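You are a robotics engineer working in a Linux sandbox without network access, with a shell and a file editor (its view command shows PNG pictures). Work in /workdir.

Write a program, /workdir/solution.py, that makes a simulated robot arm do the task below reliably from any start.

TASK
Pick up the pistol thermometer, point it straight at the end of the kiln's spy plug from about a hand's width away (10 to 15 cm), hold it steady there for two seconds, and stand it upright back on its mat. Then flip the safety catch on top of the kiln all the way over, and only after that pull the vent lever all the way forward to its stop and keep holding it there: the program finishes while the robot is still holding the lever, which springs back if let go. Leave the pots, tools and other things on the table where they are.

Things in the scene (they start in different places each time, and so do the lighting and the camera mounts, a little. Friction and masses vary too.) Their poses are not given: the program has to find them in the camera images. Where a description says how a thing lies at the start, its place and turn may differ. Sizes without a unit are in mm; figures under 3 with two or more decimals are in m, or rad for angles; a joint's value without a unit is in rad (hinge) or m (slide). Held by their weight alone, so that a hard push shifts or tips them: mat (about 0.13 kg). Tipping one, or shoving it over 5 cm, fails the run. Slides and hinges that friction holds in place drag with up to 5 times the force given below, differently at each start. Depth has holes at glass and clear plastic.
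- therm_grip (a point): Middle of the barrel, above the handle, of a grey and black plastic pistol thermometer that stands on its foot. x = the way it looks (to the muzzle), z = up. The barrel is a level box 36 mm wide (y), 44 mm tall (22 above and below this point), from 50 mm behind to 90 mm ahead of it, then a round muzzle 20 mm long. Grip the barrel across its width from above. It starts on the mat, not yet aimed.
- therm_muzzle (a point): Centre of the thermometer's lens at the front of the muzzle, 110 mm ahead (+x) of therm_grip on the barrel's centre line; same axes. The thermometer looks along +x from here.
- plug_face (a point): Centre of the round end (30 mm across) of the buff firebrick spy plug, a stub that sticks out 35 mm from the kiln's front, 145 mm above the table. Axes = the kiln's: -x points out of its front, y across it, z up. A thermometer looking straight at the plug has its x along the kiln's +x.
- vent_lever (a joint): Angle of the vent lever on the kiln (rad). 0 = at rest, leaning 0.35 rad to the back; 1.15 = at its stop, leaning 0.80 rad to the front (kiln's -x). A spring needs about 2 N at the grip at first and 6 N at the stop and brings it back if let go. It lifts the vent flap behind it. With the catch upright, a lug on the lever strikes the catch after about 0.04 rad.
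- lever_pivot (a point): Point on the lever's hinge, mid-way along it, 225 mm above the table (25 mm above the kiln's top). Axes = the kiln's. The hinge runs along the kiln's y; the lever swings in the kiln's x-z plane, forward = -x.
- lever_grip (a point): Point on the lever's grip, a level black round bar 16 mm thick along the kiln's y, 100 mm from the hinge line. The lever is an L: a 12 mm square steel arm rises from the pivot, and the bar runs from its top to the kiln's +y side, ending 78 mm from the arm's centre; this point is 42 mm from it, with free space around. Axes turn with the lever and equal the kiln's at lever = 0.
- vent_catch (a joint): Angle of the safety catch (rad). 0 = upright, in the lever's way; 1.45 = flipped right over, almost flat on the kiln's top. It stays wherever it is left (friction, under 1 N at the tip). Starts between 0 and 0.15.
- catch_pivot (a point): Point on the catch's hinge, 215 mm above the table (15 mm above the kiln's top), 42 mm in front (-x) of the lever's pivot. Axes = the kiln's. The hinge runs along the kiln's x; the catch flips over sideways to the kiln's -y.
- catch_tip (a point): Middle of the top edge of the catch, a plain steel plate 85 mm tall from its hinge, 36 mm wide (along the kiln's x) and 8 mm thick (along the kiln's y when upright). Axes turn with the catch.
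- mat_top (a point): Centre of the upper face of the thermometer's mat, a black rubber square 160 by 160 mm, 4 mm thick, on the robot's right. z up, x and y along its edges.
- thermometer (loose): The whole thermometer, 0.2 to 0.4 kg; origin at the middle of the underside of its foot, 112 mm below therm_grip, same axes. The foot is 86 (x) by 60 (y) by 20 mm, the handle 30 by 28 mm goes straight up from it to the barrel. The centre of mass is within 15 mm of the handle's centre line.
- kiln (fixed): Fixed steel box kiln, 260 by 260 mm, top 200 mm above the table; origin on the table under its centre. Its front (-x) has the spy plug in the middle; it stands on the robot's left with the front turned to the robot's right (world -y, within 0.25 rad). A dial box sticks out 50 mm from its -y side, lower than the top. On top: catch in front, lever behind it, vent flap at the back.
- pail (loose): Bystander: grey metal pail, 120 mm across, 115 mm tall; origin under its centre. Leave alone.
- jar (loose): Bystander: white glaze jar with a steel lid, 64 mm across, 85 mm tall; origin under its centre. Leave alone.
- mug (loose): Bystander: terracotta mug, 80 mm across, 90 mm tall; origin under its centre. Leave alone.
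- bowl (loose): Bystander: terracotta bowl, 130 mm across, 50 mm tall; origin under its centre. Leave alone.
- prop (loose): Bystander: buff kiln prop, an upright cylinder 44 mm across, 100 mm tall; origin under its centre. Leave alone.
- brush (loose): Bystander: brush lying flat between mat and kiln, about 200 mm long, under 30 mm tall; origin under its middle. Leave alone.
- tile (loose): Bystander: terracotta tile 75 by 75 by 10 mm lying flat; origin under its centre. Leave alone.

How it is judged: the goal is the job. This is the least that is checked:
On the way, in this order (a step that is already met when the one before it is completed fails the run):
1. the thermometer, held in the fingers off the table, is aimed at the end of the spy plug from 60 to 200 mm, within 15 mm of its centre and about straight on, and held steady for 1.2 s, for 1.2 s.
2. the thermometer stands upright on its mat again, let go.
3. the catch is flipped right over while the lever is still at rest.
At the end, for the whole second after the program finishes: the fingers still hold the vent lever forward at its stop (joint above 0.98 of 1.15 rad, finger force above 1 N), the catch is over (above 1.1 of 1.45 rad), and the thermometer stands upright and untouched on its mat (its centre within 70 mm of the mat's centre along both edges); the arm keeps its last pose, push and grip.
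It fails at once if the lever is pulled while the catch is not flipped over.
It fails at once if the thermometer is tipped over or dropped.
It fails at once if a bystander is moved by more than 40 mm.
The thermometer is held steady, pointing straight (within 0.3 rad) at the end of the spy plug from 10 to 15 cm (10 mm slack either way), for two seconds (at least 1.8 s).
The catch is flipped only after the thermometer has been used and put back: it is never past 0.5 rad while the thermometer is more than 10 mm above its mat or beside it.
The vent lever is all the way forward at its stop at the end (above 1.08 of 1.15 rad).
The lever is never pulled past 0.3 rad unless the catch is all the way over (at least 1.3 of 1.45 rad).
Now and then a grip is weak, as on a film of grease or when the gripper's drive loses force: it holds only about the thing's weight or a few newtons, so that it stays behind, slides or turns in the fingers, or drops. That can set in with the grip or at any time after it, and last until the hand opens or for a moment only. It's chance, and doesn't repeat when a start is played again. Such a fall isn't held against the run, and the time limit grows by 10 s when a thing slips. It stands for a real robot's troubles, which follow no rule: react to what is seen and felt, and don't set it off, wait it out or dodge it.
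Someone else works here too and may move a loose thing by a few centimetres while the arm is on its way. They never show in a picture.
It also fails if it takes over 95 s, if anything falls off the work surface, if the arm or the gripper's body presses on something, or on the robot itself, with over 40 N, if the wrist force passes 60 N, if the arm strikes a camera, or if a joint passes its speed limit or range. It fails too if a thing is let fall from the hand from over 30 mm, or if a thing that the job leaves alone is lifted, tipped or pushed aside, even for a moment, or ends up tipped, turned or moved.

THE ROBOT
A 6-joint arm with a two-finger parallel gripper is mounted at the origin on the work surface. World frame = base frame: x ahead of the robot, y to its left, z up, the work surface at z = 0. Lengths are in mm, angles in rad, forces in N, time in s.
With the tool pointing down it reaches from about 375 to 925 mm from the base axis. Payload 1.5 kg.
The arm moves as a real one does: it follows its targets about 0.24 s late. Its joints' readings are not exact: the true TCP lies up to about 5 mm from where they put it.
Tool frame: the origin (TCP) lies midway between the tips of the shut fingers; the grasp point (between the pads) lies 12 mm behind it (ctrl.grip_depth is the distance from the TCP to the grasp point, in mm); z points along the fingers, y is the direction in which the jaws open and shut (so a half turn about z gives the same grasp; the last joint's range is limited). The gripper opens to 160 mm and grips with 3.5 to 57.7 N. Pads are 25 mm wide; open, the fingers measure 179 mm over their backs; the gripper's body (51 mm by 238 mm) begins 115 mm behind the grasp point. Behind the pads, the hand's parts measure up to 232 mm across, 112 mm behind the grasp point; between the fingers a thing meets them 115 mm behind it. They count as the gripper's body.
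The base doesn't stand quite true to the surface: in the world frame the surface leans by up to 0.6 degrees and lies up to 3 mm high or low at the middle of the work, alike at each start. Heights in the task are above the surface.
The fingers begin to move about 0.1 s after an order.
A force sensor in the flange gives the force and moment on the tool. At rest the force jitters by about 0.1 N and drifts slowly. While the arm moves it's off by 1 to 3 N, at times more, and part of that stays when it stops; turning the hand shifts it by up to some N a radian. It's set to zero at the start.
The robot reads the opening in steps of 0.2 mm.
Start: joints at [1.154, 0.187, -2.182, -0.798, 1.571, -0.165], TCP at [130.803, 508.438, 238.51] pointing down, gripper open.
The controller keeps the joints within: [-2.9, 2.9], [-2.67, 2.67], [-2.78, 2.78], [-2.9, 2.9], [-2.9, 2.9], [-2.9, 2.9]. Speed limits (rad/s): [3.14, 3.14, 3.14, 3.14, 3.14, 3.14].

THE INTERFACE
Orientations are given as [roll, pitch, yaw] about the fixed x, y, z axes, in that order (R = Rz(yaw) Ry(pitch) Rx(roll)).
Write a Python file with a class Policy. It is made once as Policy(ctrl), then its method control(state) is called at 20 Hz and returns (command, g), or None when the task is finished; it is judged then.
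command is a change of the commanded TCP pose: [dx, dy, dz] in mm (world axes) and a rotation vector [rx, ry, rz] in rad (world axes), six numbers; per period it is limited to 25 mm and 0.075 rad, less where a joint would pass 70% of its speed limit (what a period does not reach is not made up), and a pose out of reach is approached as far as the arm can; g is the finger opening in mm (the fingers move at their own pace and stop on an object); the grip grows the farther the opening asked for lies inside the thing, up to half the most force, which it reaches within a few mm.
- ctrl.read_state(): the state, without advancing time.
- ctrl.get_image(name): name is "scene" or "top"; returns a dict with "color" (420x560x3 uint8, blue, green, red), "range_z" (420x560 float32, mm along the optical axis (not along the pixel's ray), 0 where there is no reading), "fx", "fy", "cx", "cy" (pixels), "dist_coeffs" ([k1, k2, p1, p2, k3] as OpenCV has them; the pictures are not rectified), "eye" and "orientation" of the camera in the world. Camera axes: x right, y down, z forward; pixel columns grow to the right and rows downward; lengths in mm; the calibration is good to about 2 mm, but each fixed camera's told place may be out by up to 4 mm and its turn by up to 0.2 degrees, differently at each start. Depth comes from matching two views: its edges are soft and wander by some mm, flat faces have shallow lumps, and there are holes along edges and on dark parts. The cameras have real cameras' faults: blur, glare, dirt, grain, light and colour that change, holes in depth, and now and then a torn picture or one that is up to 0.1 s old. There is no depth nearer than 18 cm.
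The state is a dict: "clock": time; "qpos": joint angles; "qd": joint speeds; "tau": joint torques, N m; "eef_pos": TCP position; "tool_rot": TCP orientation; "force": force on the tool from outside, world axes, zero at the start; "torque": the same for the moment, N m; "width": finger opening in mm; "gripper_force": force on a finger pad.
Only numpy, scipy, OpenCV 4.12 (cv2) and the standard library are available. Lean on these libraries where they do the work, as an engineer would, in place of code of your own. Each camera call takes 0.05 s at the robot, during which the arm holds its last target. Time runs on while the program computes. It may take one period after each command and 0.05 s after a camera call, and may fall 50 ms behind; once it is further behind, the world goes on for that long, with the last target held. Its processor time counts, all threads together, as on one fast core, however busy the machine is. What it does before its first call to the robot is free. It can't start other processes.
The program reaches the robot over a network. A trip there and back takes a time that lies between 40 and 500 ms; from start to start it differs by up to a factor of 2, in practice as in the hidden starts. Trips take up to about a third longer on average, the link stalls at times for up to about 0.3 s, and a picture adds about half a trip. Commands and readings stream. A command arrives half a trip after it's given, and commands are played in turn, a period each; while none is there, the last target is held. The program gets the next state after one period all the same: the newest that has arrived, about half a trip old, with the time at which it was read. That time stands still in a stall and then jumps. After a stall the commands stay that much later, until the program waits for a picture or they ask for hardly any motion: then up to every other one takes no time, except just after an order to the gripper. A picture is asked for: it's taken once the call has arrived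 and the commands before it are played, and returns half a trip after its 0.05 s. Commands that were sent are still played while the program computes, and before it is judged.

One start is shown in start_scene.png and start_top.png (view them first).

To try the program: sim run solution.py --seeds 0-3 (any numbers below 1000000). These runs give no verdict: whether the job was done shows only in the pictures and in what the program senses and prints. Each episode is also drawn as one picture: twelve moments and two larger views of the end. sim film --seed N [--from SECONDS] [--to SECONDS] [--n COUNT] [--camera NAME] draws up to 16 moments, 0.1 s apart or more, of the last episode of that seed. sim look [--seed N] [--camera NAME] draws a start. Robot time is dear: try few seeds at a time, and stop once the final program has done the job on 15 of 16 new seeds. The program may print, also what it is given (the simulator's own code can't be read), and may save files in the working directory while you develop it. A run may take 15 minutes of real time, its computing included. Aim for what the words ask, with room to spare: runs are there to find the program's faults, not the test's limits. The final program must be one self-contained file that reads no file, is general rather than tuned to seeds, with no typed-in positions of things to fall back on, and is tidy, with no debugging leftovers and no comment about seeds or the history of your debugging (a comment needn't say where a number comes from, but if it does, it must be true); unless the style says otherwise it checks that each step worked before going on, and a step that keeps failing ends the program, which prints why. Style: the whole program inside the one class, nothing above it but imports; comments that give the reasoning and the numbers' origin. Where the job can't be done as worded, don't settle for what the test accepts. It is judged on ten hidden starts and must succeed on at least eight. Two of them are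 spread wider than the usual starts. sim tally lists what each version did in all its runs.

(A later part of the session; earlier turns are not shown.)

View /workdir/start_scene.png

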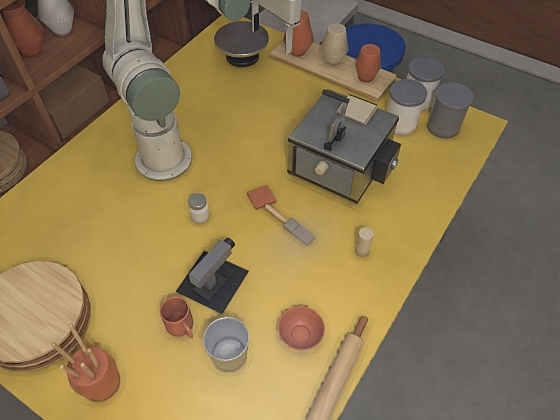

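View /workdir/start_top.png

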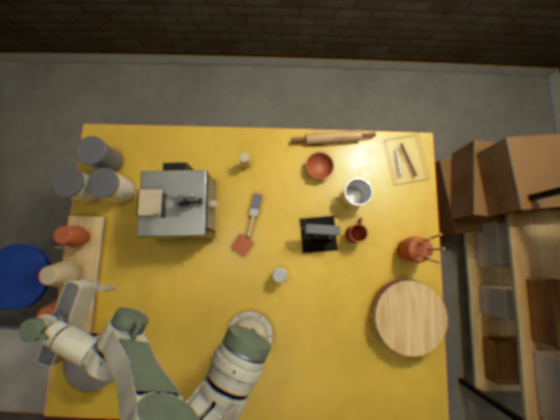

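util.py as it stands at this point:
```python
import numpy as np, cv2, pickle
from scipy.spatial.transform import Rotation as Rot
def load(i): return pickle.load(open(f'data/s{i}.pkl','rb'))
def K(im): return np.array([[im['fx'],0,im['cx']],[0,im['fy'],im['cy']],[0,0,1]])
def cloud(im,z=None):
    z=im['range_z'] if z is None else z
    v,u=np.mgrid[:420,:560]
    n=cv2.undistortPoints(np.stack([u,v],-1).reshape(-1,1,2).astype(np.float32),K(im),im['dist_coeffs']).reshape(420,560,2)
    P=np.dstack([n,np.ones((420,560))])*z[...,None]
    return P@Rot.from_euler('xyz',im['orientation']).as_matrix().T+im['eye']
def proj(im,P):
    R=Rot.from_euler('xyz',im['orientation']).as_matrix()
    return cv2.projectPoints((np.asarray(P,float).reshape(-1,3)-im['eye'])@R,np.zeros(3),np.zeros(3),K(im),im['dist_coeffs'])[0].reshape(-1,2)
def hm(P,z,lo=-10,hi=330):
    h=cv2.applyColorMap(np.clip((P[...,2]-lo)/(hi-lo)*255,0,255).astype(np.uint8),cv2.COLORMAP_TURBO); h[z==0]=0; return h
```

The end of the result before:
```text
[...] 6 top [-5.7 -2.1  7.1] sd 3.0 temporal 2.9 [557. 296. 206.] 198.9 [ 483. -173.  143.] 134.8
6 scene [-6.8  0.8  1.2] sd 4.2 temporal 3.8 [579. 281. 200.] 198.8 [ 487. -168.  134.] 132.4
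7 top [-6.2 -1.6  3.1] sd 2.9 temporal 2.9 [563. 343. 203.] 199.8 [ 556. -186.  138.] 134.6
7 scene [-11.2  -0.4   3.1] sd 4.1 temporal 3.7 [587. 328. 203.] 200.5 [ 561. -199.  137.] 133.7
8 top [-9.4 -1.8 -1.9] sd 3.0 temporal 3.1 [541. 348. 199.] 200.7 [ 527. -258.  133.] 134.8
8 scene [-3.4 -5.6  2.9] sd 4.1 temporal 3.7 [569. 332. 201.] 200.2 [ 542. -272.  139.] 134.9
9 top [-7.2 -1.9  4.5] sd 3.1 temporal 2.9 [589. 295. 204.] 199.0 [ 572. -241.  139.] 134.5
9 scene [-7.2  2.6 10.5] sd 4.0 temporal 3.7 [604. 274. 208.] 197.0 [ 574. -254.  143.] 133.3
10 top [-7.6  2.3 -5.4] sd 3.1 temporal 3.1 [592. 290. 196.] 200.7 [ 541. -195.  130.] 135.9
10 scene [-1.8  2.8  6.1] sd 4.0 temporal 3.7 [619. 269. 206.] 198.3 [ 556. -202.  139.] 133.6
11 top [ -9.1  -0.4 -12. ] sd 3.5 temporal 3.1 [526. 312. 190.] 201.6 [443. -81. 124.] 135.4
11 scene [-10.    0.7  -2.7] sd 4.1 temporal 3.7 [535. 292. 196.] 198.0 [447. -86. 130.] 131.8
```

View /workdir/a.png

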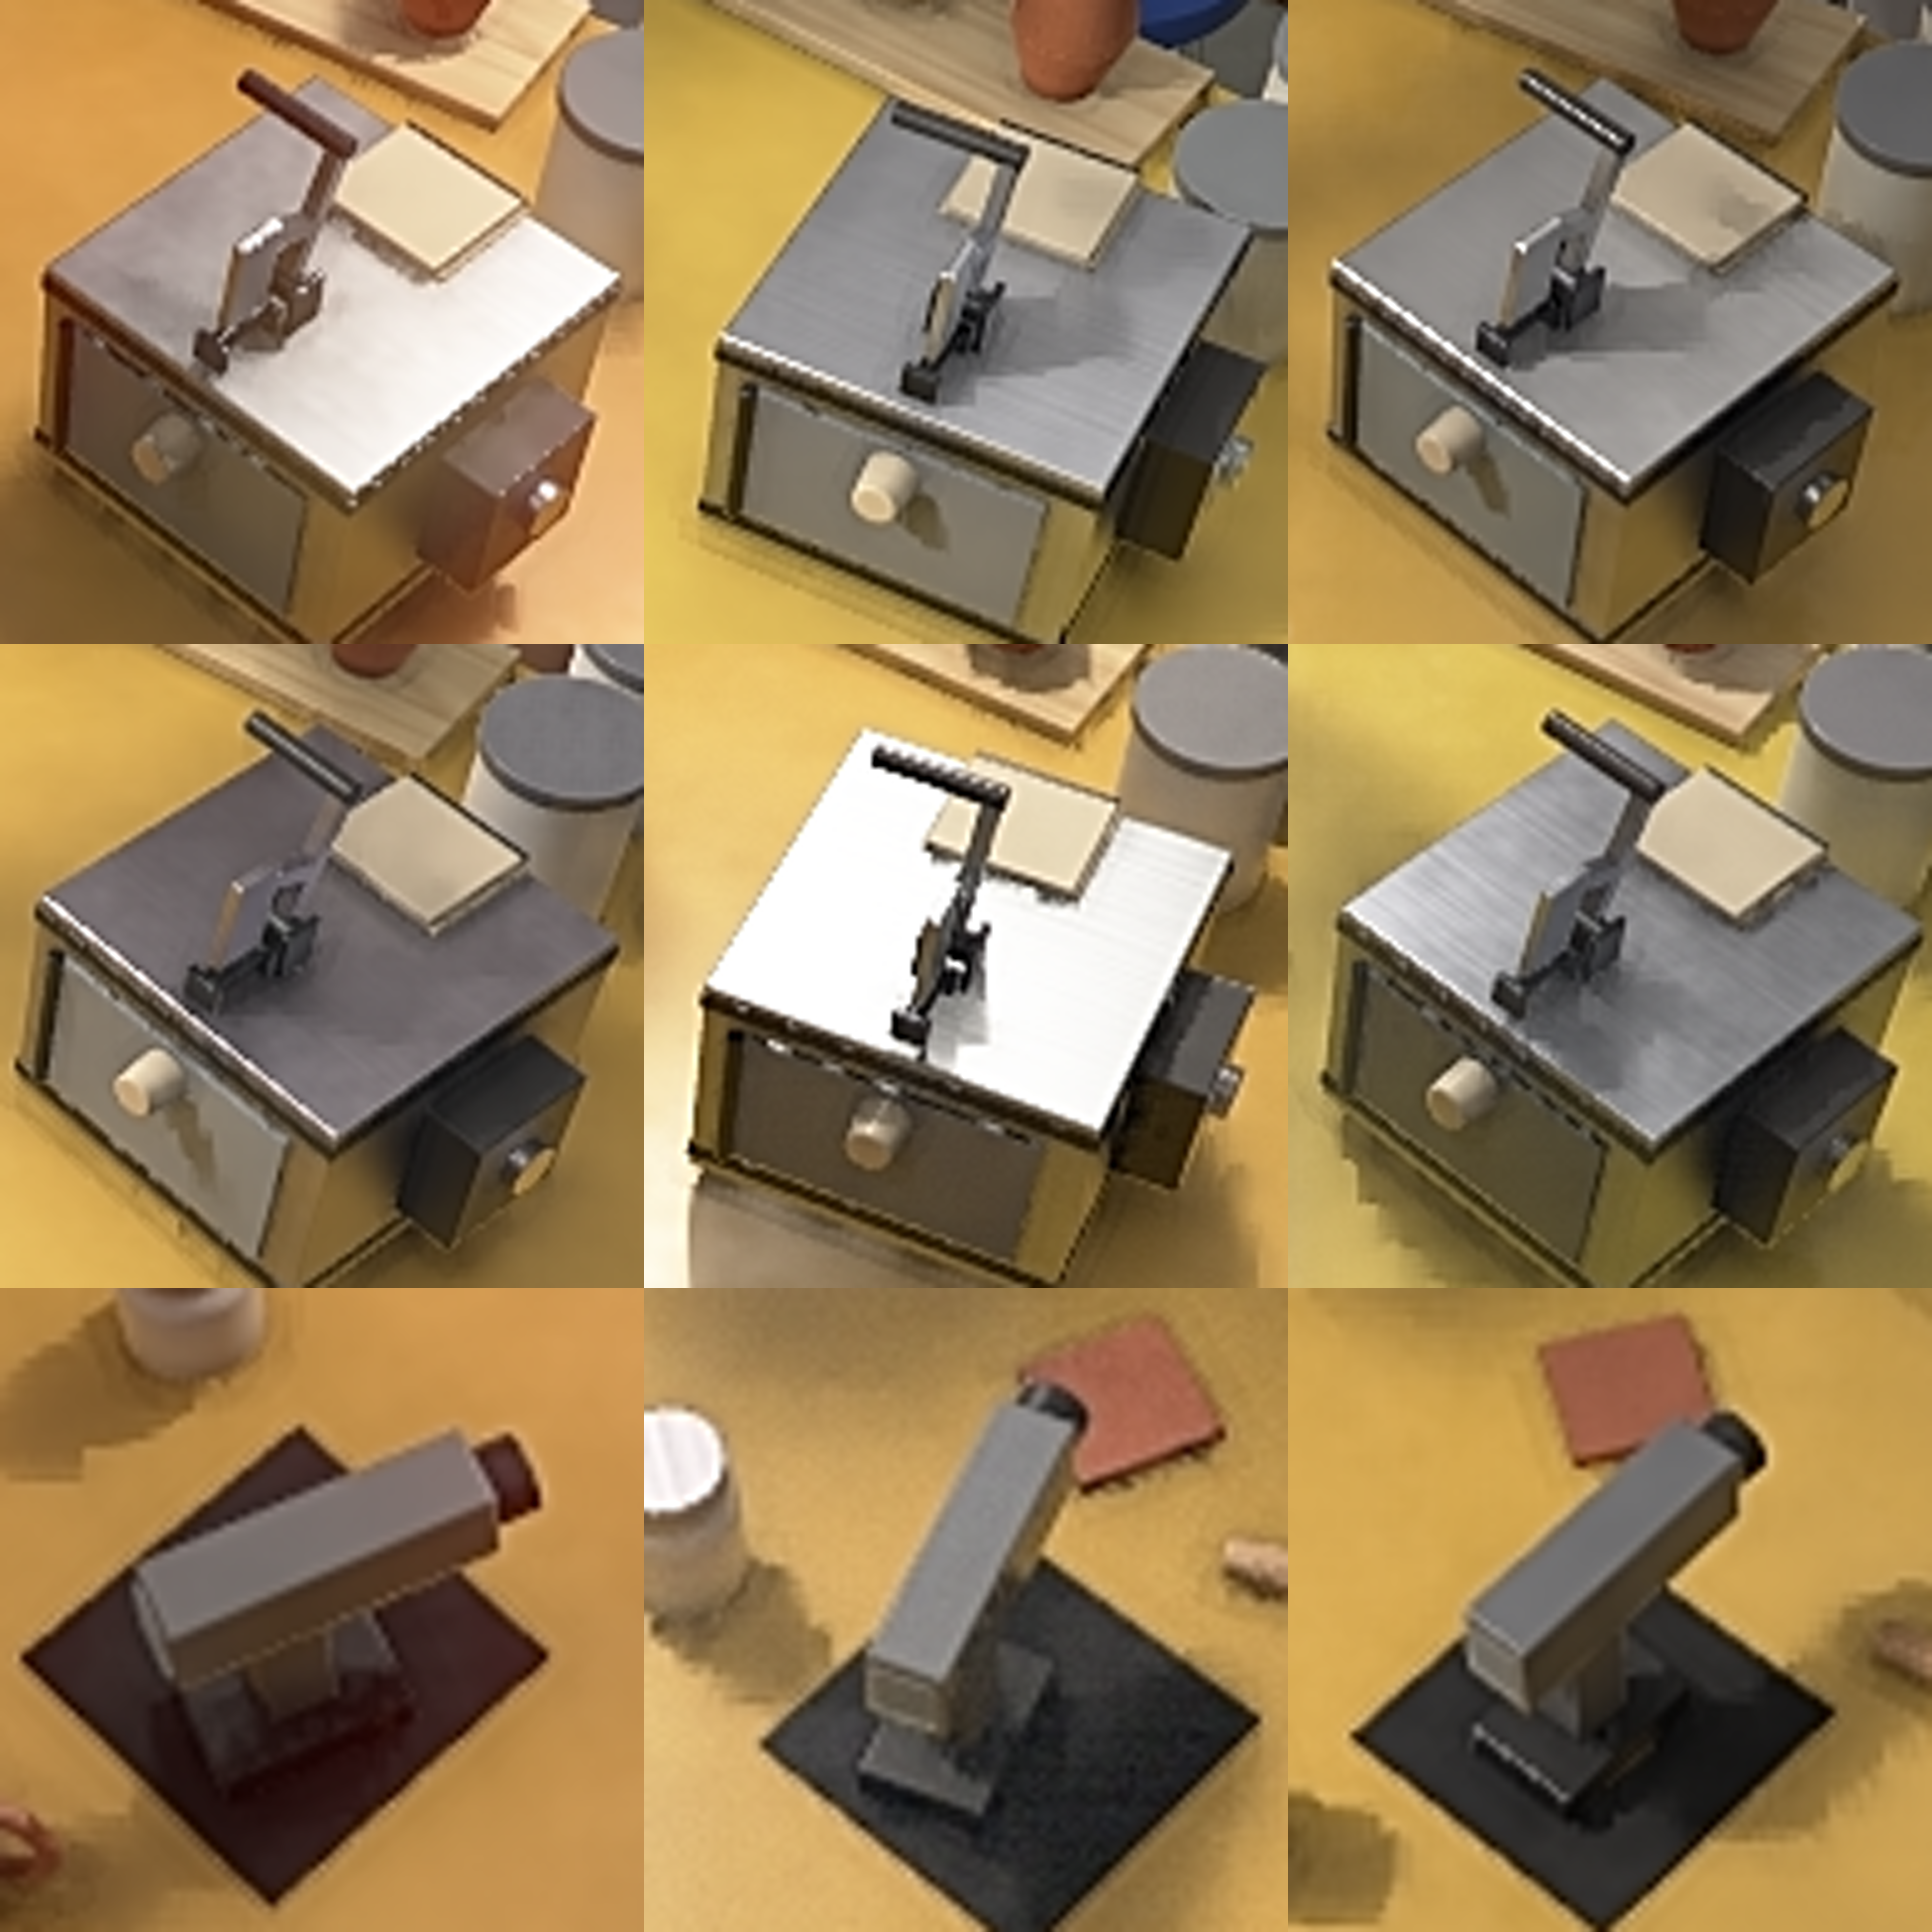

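```bash
cd /workdir; cat > v3.py <<'E'
from util import *
import warnings; warnings.simplefilter('ignore')
from scipy import ndimage as ni, optimize as op
RT=Rot.from_rotvec([-0.0005,0.0074,0]).as_matrix(); T0=np.array([0,0,2.6+550*.0074])
def view(d,n):
    im=dict(d[n][0]); R=RT.T@Rot.from_euler('xyz',im['orientation']).as_matrix()
    im['orientation']=Rot.from_matrix(R).as_euler('xyz'); im['eye']=RT.T@(im['eye']-T0)
    Z=np.array([a['range_z'] for a in d[n]]); Z[Z==0]=np.nan; z=np.nanmedian(Z,0)
    P=cloud(im,z); m=(P[...,0]>200)&(P[...,0]<800)&(abs(P[...,1])<600)&(abs(P[...,2])<30)
    s=im['eye'][2]/(im['eye'][2]-np.median(P[m][:,2])); im['P']=cloud(im,z*s)
    im['col']=np.mean([a['color'] for a in d[n]],0).astype(np.float32)
    g=cv2.GaussianBlur(im['col'],(0,0),.8); im['gx']=cv2.Sobel(g,-1,1,0)/8; im['gy']=cv2.Sobel(g,-1,0,1)/8
    return im
def W(k,P): return np.asarray(P,float)@Rot.from_euler('z',k[2]).as_matrix().T+[k[0],k[1],0]
def samp(a,uv): return np.stack([ni.map_coordinates(a[...,c],uv.T[::-1],order=1) for c in range(3)],-1)
def sc(im,k,segs):
    t=0
    for a,b in segs:
        uv=proj(im,W(k,np.linspace(a,b,30))); e=uv[-1]-uv[0]; e/=np.linalg.norm(e)
        t+=np.sqrt(np.linalg.norm(samp(im['gx'],uv)*e[1]-samp(im['gy'],uv)*e[0],axis=1)).mean()
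    return t
def sq(h,z): c=[(-h,-h,z),(h,-h,z),(h,h,z),(-h,h,z)]; return [(c[i],c[(i+1)%4]) for i in range(4)]
if __name__=='__main__':
  acc={}
  for i in range(12):
    d=load(i); t=view(d,'top'); s=view(d,'scene'); P=t['P']
    m=(P[...,2]>188)&(P[...,2]<340)&(P[...,0]>330); l,n=ni.label(ni.binary_opening(m)); m=l==np.argmax(np.bincount(l.ravel())[1:])+1
    Q=P[m]; Q=t['eye']+(Q-t['eye'])*((200-t['eye'][2])/(Q[:,2]-t['eye'][2]))[:,None]
    c,sz,a=cv2.minAreaRect(Q[:,:2].astype(np.float32)); a=(np.radians(a)+np.pi/4)%(np.pi/2)+np.pi/4
    out=[]
    for im in (t,s):
        x0=np.array([*c,a*100,132]) if im is t else out[0]
        r=min((op.minimize(lambda x:-sc(im,[x[0],x[1],x[2]/100],sq(x[3],200)),x0,method='Nelder-Mead',options=dict(initial_simplex=x0+o+np.r_[np.zeros((1,4)),np.eye(4)*3],xatol=.05,fatol=.01)) for o in ([0,0,0,0],[4,4,0,0],[-4,4,0,0],[4,-4,0,0],[-4,-4,0,0])),key=lambda r:r.fun); out.append(r.x)
    k=out[0][:3]/[1,1,100]
    L=(P[m|((P[...,2]>290)&(P[...,0]>330))]-[k[0],k[1],0])@Rot.from_euler('z',k[2]).as_matrix(); b=L[(L[:,2]>295)&(L[:,1]>20)]
    print(i,np.round([*c,a*100,*sz],1),out[0].round(1),(out[1]-out[0]).round(1),np.median(b,0).round())
    for n,im,x in (('t',t,out[0]),('s',s,out[1])):
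        k=x[:3]/[1,1,100]; g=np.arange(-200,200,2/3); A,B=np.meshgrid(g,g)
        for nm,G in (('lid',np.dstack([-B,-A,A*0+200])),('bar',np.dstack([-B,-A,A*0+319])),('front',np.dstack([A*0-165,-A,145-B]))):
            acc.setdefault(n+nm,[]).append(samp(im['col'],proj(im,W(k,G.reshape(-1,3)))).reshape(600,600,3))
  o=[]
  for k,v in acc.items():
    a=np.mean(v,0).astype(np.uint8); b=a.copy()
    for j in range(0,600,75): b[j]=b[:,j]=(0,0,255) if j==300 else (255,255,0)
    o.append(cv2.addWeighted(a,.6,b,.4,0))
  cv2.imwrite('a.png',np.vstack([np.hstack(o[:3]),np.hstack(o[3:])]))
E
python3 v3.py
```

View /workdir/a.png

```text
0 [570.4 294.8 132.8 272.8 254.4] [570.6 293.7 133.3 130.7] [-0.3  3.8 -0.3 -0.4] [ -9.  42. 312.]
1 [557.3 358.6 182.2 262.  273. ] [556.5 356.5 179.1 130.5] [ 8.1 -5.   0.7 -0.8] [-14.  46. 311.]
2 [541.2 296.5 137.8 272.7 256.8] [543.2 298.4 136.7 130.5] [-6.7  2.9 -0.   0.9] [-13.  42. 312.]
3 [526.2 289.1 159.  257.6 272.5] [528.8 288.1 160.1 130.8] [-1.4 -1.9  1.7  0.5] [-11.  44. 310.]
4 [593.6 315.1 134.5 272.7 256.8] [594.5 313.5 136.3 129.2] [-3.5  1.3 -0.6  2.9] [-12.  47. 309.]
5 [585.  341.  146.4 269.9 255.2] [583.9 340.4 146.6 129.9] [-0.1 -4.2 -0.3 -1. ] [-12.  45. 311.]
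6 [1471.4 -121.4  160.2   96.1 2574.6] [1460.7 -118.7  155.1  135.3] [-12.5   1.6   5.6   0.8] [388. 944. 311.]
7 [565.3 347.7 141.9 274.9 255.2] [567.7 347.7 144.2 130.3] [ 2.7  2.5 -1.2  1.6] [-10.  51. 312.]
8 [542.1 356.6 171.4 259.7 272.5] [546.3 355.2 171.3 129.6] [ 7.7 -9.8  0.2 -0.1] [-13.  43. 313.]
9 [592.6 298.7 170.2 260.8 271.9] [590.4 297.6 171.2 131.1] [-2.4 -2.   1.  -2.4] [-11.  45. 310.]
10 [593.3 291.1 139.  272.7 259.9] [591.6 289.2 139.3 130.8] [8.7 3.6 0.1 0.2] [-14.  49. 311.]
11 [525.4 313.7 134.4 268.8 251.4] [525.3 313.6 133.9 129.6] [-0.7 -7.  -0.3  1.8] [-13.  44. 310.]
```

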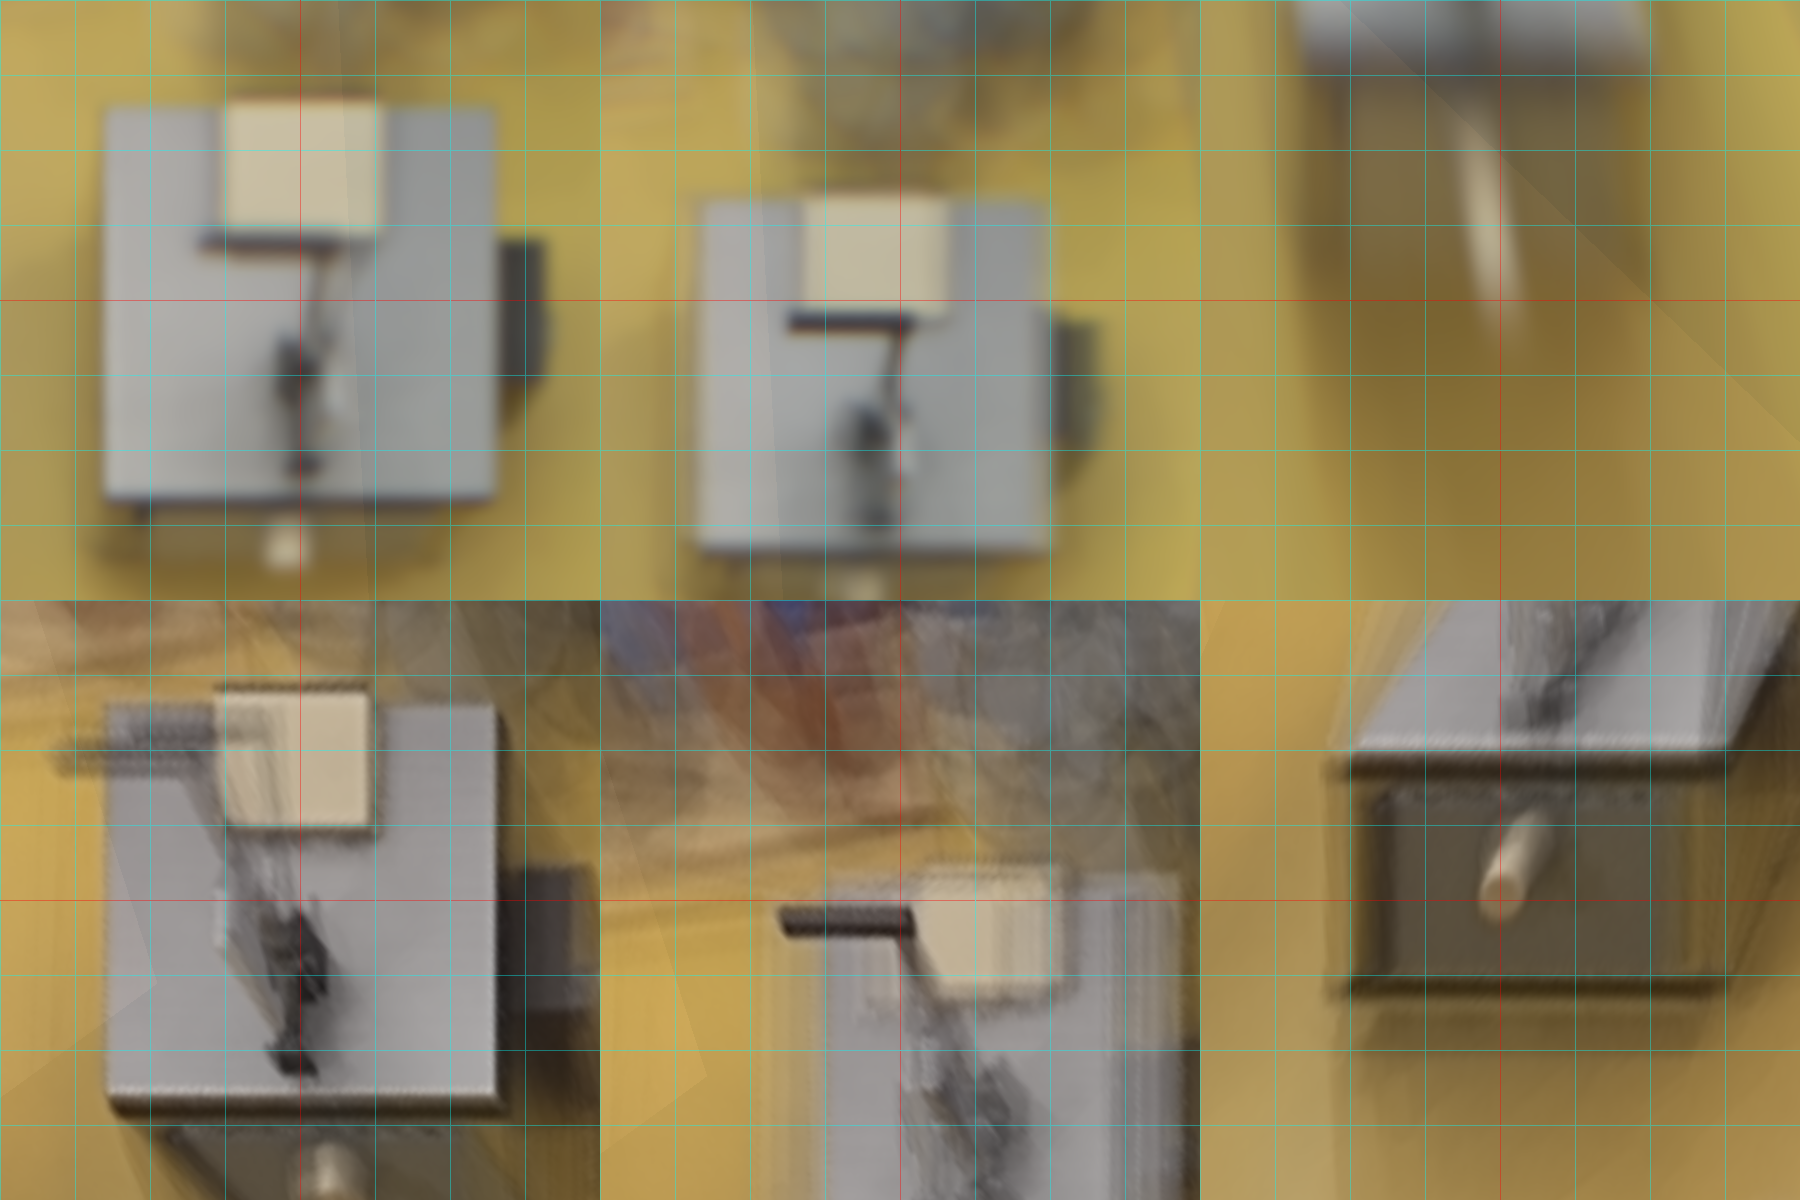

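```bash
cd /workdir; cat > part_head.py <<'E'
from itertools import product
from types import SimpleNamespace

import cv2
import numpy as np
from scipy import ndimage
from scipy.optimize import differential_evolution
from scipy.spatial.transform import RigidTransform, Rotation


class Policy:
    class Failed(Exception):
        """A step did not work and trying again will not help."""

    TABLE = RigidTransform.from_components([0, 0, 6.7], Rotation.from_rotvec([-0.0005, 0.0074, 0]))
    BARREL = ((-50, -18, -22), (90, 18, 22))
    MUZZLE = ((90, -14, -14), (110, 14, 14))
    HANDLE = ((-15, -14, -92), (15, 14, -22))
    FOOT = ((-43, -30, -112), (43, 30, -92))
    THERM = (BARREL, MUZZLE, HANDLE, FOOT)
    STANDING_Z = 116.0
    LEVER_PIVOT = np.array([-50.0, 0, 225])
    PLUG = np.array([-165.0, 0, 145])
E
cat > part_vision.py <<'E'

    # ------------------------------------------------------------------ geometry

    @staticmethod
    def _pose(xyz=(0, 0, 0), rotvec=(0, 0, 0)):
        return RigidTransform.from_components(np.array(xyz, float), Rotation.from_rotvec(np.array(rotvec, float)))

    @staticmethod
    def _axis(pose, i):
        return pose.as_matrix()[:3, i]

    def _yaw(self, pose):
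        x, y, _ = self._axis(pose, 0)
        return np.arctan2(y, x)

    def _upright(self, xy, z, yaw):
        return self._pose((xy[0], xy[1], z), (0, 0, yaw))

    @staticmethod
    def _box_distance(points, boxes):
        """Signed distance from each point to the nearest of the (low corner, high corner) boxes."""
        low, high = np.array(boxes, float).transpose(1, 0, 2)
        out = np.maximum(low - points[..., None, :], points[..., None, :] - high)
        return (np.linalg.norm(np.maximum(out, 0), axis=-1) + np.minimum(out.max(-1), 0)).min(-1)

    @staticmethod
    def _box_edges(box):
        corners = np.array(list(product(*zip(*box))), float)
        return [(a, b) for i, a in enumerate(corners) for b in corners[:i] if np.count_nonzero(a - b) == 1]

    @staticmethod
    def _square(half, z):
        corners = [(-half, -half, z), (half, -half, z), (half, half, z), (-half, half, z)]
        return list(zip(corners, corners[1:] + corners[:1]))

    # ------------------------------------------------------------------ seeing

    def _look(self, name, frames=3):
        """A rectified view with a point cloud. The median over frames removes grain and torn pictures."""
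        shots = [self.ctrl.get_image(name) for _ in range(frames)]
        shot = shots[0]
        matrix = np.array([[shot["fx"], 0, shot["cx"]], [0, shot["fy"], shot["cy"]], [0, 0, 1]])
        rows, cols = shot["range_z"].shape
        maps = cv2.initUndistortRectifyMap(matrix, np.asarray(shot["dist_coeffs"], float), None, matrix,
                                           (cols, rows), cv2.CV_32FC1)
        color = np.sort([s["color"] for s in shots], axis=0)[frames // 2]
        color = cv2.GaussianBlur(cv2.remap(color.astype(np.float32), *maps, cv2.INTER_LINEAR), (0, 0), 0.7)
        depths = np.sort([s["range_z"] for s in shots], axis=0)  # holes (0) sort to the front
        middle = frames - 1 - np.count_nonzero(depths, axis=0) // 2
        depth = cv2.remap(np.take_along_axis(depths, middle[None], 0)[0], *maps, cv2.INTER_NEAREST)
        depth[depth <= 0] = np.nan

        pose = self.TABLE.inv() * self._pose(shot["eye"], Rotation.from_euler("xyz", shot["orientation"]).as_rotvec())
        eye, turn = pose.translation, pose.rotation.as_matrix()
        v, u = np.mgrid[:rows, :cols]
        pixels = np.dstack([u, v, np.ones_like(u)]).astype(float)
        rays = pixels @ (turn @ np.linalg.inv(matrix)).T

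        # The depth's scale is out by up to 1 % (15 mm), so rescale it until the bare table lies at z = 0.
        points = (eye + rays * depth[..., None])[::4, ::4]
        bare = self._in_workspace(points) & (abs(points[..., 2]) < 40)
        where, scale = pixels[::4, ::4][bare], eye[2] / (eye[2] - points[bare][:, 2])
        keep = np.ones(len(scale), bool)
        for _ in range(4):
            gain = np.linalg.lstsq(where[keep], scale[keep], rcond=None)[0]
            error = scale - where @ gain
            keep = abs(error) < 2.5 * error[keep].std()
        depth = depth * (pixels @ gain)
        return SimpleNamespace(
            name=name, eye=eye, rays=rays, color=color, depth=depth, points=eye + rays * depth[..., None],
            projection=matrix @ turn.T,
            slopes=[cv2.Sobel(color, -1, *order, scale=1 / 8) for order in ((1, 0), (0, 1))])

    @staticmethod
    def _in_workspace(points):
        """Ahead of the robot and within its reach (375 to 925 mm), with a margin for a thing's size."""
        radius = np.hypot(points[..., 0], points[..., 1])
        return (points[..., 0] > 200) & (radius > 280) & (radius < 1000)

    @staticmethod
    def _project(view, points):
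        """Pixel and depth of each point."""
        image = (points - view.eye) @ view.projection.T
        return image[..., :2] / image[..., 2:], image[..., 2]

    @staticmethod
    def _sample(image, pixels, method=cv2.INTER_LINEAR):
        grid = pixels.reshape(-1, pixels.shape[-2], 2).astype(np.float32)
        values = cv2.remap(image, grid, None, method, borderMode=cv2.BORDER_REPLICATE)
        return values.reshape(pixels.shape[:-1] + image.shape[2:])

    @staticmethod
    def _at_height(view, mask, z):
        """Where the masked pixels' rays meet a known height: far more exact than their depth."""
        rays = view.rays[mask]
        return (view.eye + rays * ((z - view.eye[2]) / rays[:, 2:]))[:, :2]

    @staticmethod
    def _blobs(mask, least):
        labels, _ = ndimage.label(ndimage.binary_closing(mask))
        return [labels == i for i, size in enumerate(np.bincount(labels.ravel())) if i and size >= least]

    def _hidden(self, view, points, pose, boxes, margin):
        """Which points lie, for this camera, behind the boxes (grown by the margin) placed at the pose."""
        start = pose.inv().apply(points)
        ray = (pose.inv().apply(view.eye) - start)[:, None] + 1e-9
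        low, high = np.array(boxes, float).transpose(1, 0, 2)
        a, b = (low - margin - start[:, None]) / ray, (high + margin - start[:, None]) / ray
        return (np.maximum(a, b).min(-1) > np.maximum(np.minimum(a, b).max(-1), 0)).any(-1)

    def _fit_edges(self, view, guess, edges, spans, solid=()):
        """Lay a wire model on the picture's colour edges; returns the pose and the edges' strength.

        spans bounds the search about the guess (x, y, z, rx, ry, rz in the model's axes, 0 = fixed).
        Only the slope across each line counts, whatever its sign, so the lighting hardly matters;
        the square root keeps a few glaring edges from outvoting the rest.
        """
        points, along = [], []
        for a, b in np.array(edges, float):
            length = np.linalg.norm(b - a)
            count = max(1, round(length / 4))  # about one sample a pixel
            points += list(a + np.outer((np.arange(count) + 0.5) / count, b - a))
            along += [(b - a) / length] * count
        points, along = np.array(points), np.array(along)
        placed = guess.apply(points)
        pixels, depth = self._project(view, placed)
        nearest = cv2.erode(np.nan_to_num(view.depth, nan=1e4).astype(np.float32), np.ones((5, 5)))
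        seen = self._sample(nearest, pixels, cv2.INTER_NEAREST) > depth - 170  # else the arm is in front
        seen &= ~self._hidden(view, placed, self._tool(), self._hand_boxes(), 4)
        if solid:
            seen &= ~self._hidden(view, placed, guess, solid, -0.5)
        if seen.sum() < 20:
            return guess, 0.0
        line = (self._project(view, guess.apply(points + along))[0] - pixels)[seen]
        line /= np.linalg.norm(line, axis=1, keepdims=True)
        points = points[seen]
        free = np.flatnonzero(spans)

        def poses(values):
            step = np.zeros((values.shape[1], 6))
            step[:, free] = values.T
            return guess * self._pose(step[:, :3], step[:, 3:])

        def cost(values):
            matrices = poses(values).as_matrix()
            spots = self._project(view, points @ matrices[:, :3, :3].transpose(0, 2, 1) + matrices[:, None, :3, 3])[0]
            du, dv = (self._sample(slope, spots) for slope in view.slopes)
            return -np.sqrt(np.linalg.norm(du * line[:, 1:] - dv * line[:, :1], axis=-1)).mean(-1)

        best = differential_evolution(cost, [(-spans[i], spans[i]) for i in free], x0=np.zeros(len(free)),
                                      strategy="randtobest1bin", popsize=20, maxiter=40, tol=0.002, rng=0,
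                                      polish=False, vectorized=True, updating="deferred")
        return poses(best.x[:, None])[0], -best.fun

    def _find_kiln(self, views):
        """The kiln's pose as each camera has it: the 260 mm square at z = 200, refined on its edges."""
        guesses = []
        for view in views:
            height = view.points[..., 2]
            for blob in self._blobs(ndimage.binary_opening(self._in_workspace(view.points) & (abs(height - 205) < 17)), 500):
                centre, size, angle = cv2.minAreaRect(self._at_height(view, blob, 200).astype(np.float32))
                yaw = (np.radians(angle) + np.pi / 4) % (np.pi / 2) + np.pi / 4  # its front faces world -y
                guesses.append((abs(np.array(size) - 260).max(), self._upright(centre, 0, yaw)))
        misfit, guess = min(guesses, key=lambda g: g[0], default=(np.inf, None))
        if misfit > 45:
            return None
        # The lid's rim, the plug's end and the outline of the lever's bar.
        ring = [self.PLUG + (0, 15 * np.cos(a), 15 * np.sin(a)) for a in np.linspace(0, 2 * np.pi, 25)]
        bar = self.LEVER_PIVOT + (100 * np.sin(0.35), 0, 100 * np.cos(0.35))
        found = {}
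        for view in views:
            side = np.cross(guess.inv().apply(view.eye) - bar, (0, 1, 0))
            side *= 8 / np.linalg.norm(side)
            edges = self._square(130, 200) + list(zip(ring, ring[1:]))
            edges += [(bar + s, bar + s + (0, 78, 0)) for s in (side, -side)]
            found[view.name] = self._fit_edges(view, guess, edges, (20, 20, 0, 0, 0, 0.08))[0]
        return found

    def _fit_thermometer(self, view, guess, spans):
        edges = [edge for box in (self.BARREL, self.HANDLE, self.FOOT) for edge in self._box_edges(box)]
        ring = [(110, 16 * np.cos(a), 16 * np.sin(a)) for a in np.linspace(0, 2 * np.pi, 25)]
        return self._fit_edges(view, guess, edges + list(zip(ring, ring[1:])), spans, self.THERM)

    def _find_thermometer(self, views):
        """The standing thermometer's pose as each camera has it, from views clear of the arm."""
        top = self.STANDING_Z + 22
        guesses = []
        for view in views:
            for blob in self._blobs(self._in_workspace(view.points) & (abs(view.points[..., 2] - top) < 14), 60):
                if np.nanmax(view.points[..., 2][ndimage.binary_dilation(blob, iterations=3)]) > top + 30:
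                    continue  # a slice through something taller
                spots = self._at_height(view, blob, top)
                spread, axes = np.linalg.eigh(np.cov(spots.T))
                width, length = np.sqrt(12 * spread)  # sides of the rectangle with that spread
                if 105 < length < 200 and 15 < width < 55:
                    for ahead in (axes[:, 1], -axes[:, 1]):  # the barrel's middle is 20 mm ahead of the grip
                        guesses.append(self._upright(spots.mean(0) - 20 * ahead, self.STANDING_Z,
                                                     np.arctan2(ahead[1], ahead[0])))
        # Only the slanting view shows the handle and foot, which tell the back from the front.
        scene = next(view for view in views if view.name == "scene")
        fits = [self._fit_thermometer(scene, guess, (22, 14, 0, 0, 0, 0.12)) for guess in guesses]
        best, strength = max(fits, key=lambda f: f[1], default=(None, 0))
        self.dbg = [round(f[1], 2) for f in fits]
        if best is None:
            return None
        return {view.name: self._fit_thermometer(view, best, (12, 12, 0, 0, 0, 0.05))[0] for view in views}

    def _find_mat(self, view, therm):
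        """The mat's pose: the 160 mm square that the thermometer stands on."""
        guess = self._upright(therm.translation, 0, 0)
        yaws = np.arange(6) * np.pi / 12  # a square repeats each quarter turn
        fits = [self._fit_edges(view, guess * self._pose(rotvec=(0, 0, yaw)), self._square(80, 4),
                                (55, 55, 0, 0, 0, 0.15)) for yaw in yaws]
        return max(fits, key=lambda f: f[1])[0]

    def _hand_boxes(self):
        half = self.state["width"] / 2
        return (((-13, half, -127), (13, half + 14, 0)), ((-13, -half - 14, -127), (13, -half, 0)),
                ((-26, -119, -220), (26, 119, -120)))

    def _tool(self):
        return self.TABLE.inv() * self._pose(self.state["eef_pos"], Rotation.from_euler("xyz", self.state["tool_rot"]).as_rotvec())
E
cat part_head.py part_vision.py > solution.py
cat > tv.py <<'E'
from util import *
import time,sys
from solution import Policy
class C:
    grip_depth=11.5
    def __init__(s,d): s.d=d; s.i=0
    def get_image(s,n): s.i+=1; return s.d[n][s.i%len(s.d[n])]
    def read_state(s): return s.d['st']
def crop(p,v,c,items,h=50,S=330):
    u0=p._project(v,np.array(c,float))[0].astype(int)-h; f=S/(2*h)
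    im=cv2.resize(cv2.getRectSubPix(np.clip(v.color,0,255).astype(np.uint8),(2*h,2*h),tuple(map(float,u0+h-.5))),(S,S),interpolation=cv2.INTER_CUBIC)
    for T,E,col in items:
        for a,b in E:
            uv=(p._project(v,T.apply(np.array([a,b],float)))[0]-u0+.5)*f-.5
            cv2.line(im,*[tuple(map(int,x*16)) for x in uv],col,1,cv2.LINE_AA,4)
    return im
def sheet(o,n,fn='a.png'):
    o=o+[o[0]*0]*(-len(o)%n); cv2.imwrite(fn,np.vstack([np.hstack(o[i:i+n]) for i in range(0,len(o),n)]))
TE=[e for b in Policy.THERM for e in Policy._box_edges(b)]
if __name__=='__main__':
  o=[]
  for i in range(12):
    d=load(i); p=Policy.__new__(Policy); p.ctrl=C(d); p.state=d['st']
    t=[time.process_time()]
    vs=[p._look('scene'),p._look('top')]; t.append(time.process_time())
    k=p._find_kiln(vs); t.append(time.process_time())
    th=p._find_thermometer(vs); t.append(time.process_time())
    m={v.name:p._find_mat(v,th[v.name]) for v in vs}; t.append(time.process_time())
    f=lambda T:np.r_[T.translation[:2],100*p._yaw(T)]
    print(i,np.diff(t).round(2),f(k['top']).round(),(f(k['scene'])-f(k['top'])).round(1),f(th['top']).round(),(f(th['scene'])-f(th['top'])).round(1),(f(m['scene'])-f(m['top'])).round(1),(f(m['top'])-f(th['top']))[:2].round(),getattr(p,'dbg',0))
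    for v in vs: o.append(crop(p,v,th['top'].translation-[0,0,40],[(th[v.name],TE,(0,255,0)),(m[v.name],p._square(80,4),(255,0,255))],50 if v.name=='scene' else 35))
    o.append(crop(p,vs[0],k['top'].translation+[0,0,180],[(k['scene'],p._square(130,200),(0,255,0))],70))
  sheet(o,6)
E
OMP_NUM_THREADS=1 python3 tv.py
```

View /workdir/a.png

```text
0 [0.12 0.08 0.32 0.37] [571. 294. 133.] [-0.3  3.9  0.1] [ 469. -130.  119.] [-0.3  3.4  0.6] [-0.4 -0.5  1.6] [ -8. -10.] [np.float64(2.4), np.float64(2.4), np.float64(5.58), np.float64(4.72), np.float64(5.58), np.float64(4.71)]
1 [0.11 0.08 0.31 0.34] [556. 357. 180.] [ 8.  -4.8  0.5] [ 432. -161.  158.] [ 6.7 -4.8 -0.4] [ 8.1 -7.4 -0.3] [17. -9.] [np.float64(2.13), np.float64(2.08), np.float64(4.0), np.float64(3.63), np.float64(4.0), np.float64(3.61)]
2 [0.08 0.08 0.3  0.37] [543. 298. 137.] [-5.9  2.  -0.6] [ 502. -343.  109.] [-6.8  0.8 -2.2] [-6.2  1.6  2.3] [-18.  15.] [np.float64(2.47), np.float64(2.54), np.float64(4.04), np.float64(3.54), np.float64(4.03), np.float64(3.55)]
3 [0.1  0.08 0.31 0.33] [529. 289. 161.] [-0.9 -2.   0.9] [ 479. -264.  147.] [ 0.8  1.8 -1.2] [ 2.4 -0.2 -0.3] [19.  4.] [np.float64(2.47), np.float64(2.39), np.float64(4.32), np.float64(3.68), np.float64(4.33), np.float64(3.68)]
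4 [0.07 0.08 0.27 0.34] [595. 314. 136.] [-2.7 -0.2 -0.7] [ 677. -164.  142.] [-0.9  0.4 -0.5] [-2.  -2.6 -1.2] [-18.   2.] [np.float64(2.39), np.float64(2.19), np.float64(4.47), np.float64(3.85), np.float64(4.49), np.float64(3.83)]
5 [0.09 0.08 0.36 0.36] [584. 340. 147.] [-0.6 -3.5  0. ] [ 577. -261.  110.] [ 2.5 -5.2  3.9] [ 1.  -4.6  0.6] [ 27. -26.] [np.float64(2.86), np.float64(2.67), np.float64(5.39), np.float64(4.53), np.float64(5.39), np.float64(4.52)]
6 [0.11 0.07 0.3  0.37] [562. 300. 151.] [-1.6 -1.4 -0.3] [ 491. -192.  183.] [-2.3 -0.3  0. ] [-1.3 -2.1 -0. ] [17. 18.] [np.float64(2.19), np.float64(2.17), np.float64(4.2), np.float64(3.8), np.float64(4.18), np.float64(3.76)]
7 [0.08 0.08 0.31 0.31] [568. 348. 144.] [ 3.5  2.3 -1.5] [ 556. -213.  152.] [-1.6  3.1 -3. ] [ 0.4  0.  -0.6] [-12.  -9.] [np.float64(2.47), np.float64(2.28), np.float64(4.12), np.float64(3.39), np.float64(4.12), np.float64(3.39)]
8 [0.08 0.08 0.44 0.38] [546. 355. 171.] [ 7.6 -8.3  0.6] [ 519. -288.  126.] [10.1 -4.4  3.9] [10.5 -3.9  0.7] [ 30. -22.] [np.float64(2.44), np.float64(2.31), np.float64(5.24), np.float64(4.37), np.float64(2.5), np.float64(2.32), np.float64(5.24), np.float64(4.36)]
9 [0.11 0.08 0.23 0.38] [591. 298. 171.] [-3.5  1.5  0.1] [ 569. -266.  132.] [-6.7  0.1  1. ] [-4.2 -0.  -0.7] [12. -8.] [np.float64(5.35), np.float64(4.64), np.float64(5.35), np.float64(4.64)]
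10 [0.07 0.08 0.35 0.38] [592. 289. 139.] [8.7 3.2 0.1] [ 540. -218.  156.] [ 6.4  1.6 -0.5] [ 6.9 -0.2 -0.3] [-27. -18.] [np.float64(5.09), np.float64(4.41), np.float64(2.25), np.float64(2.33), np.float64(5.1), np.float64(4.41)]
11 [0.08 0.08 0.46 0.37] [526. 314. 134.] [ 0.2 -7.6 -0.3] [ 438. -108.  142.] [ 2.6 -4.6  1.8] [  -1.    -9.5 -156. ] [ 5. 10.] [np.float64(2.12), np.float64(2.1), np.float64(4.48), np.float64(3.94), np.float64(2.16), np.float64(2.08), np.float64(4.49), np.float64(3.94)]
```

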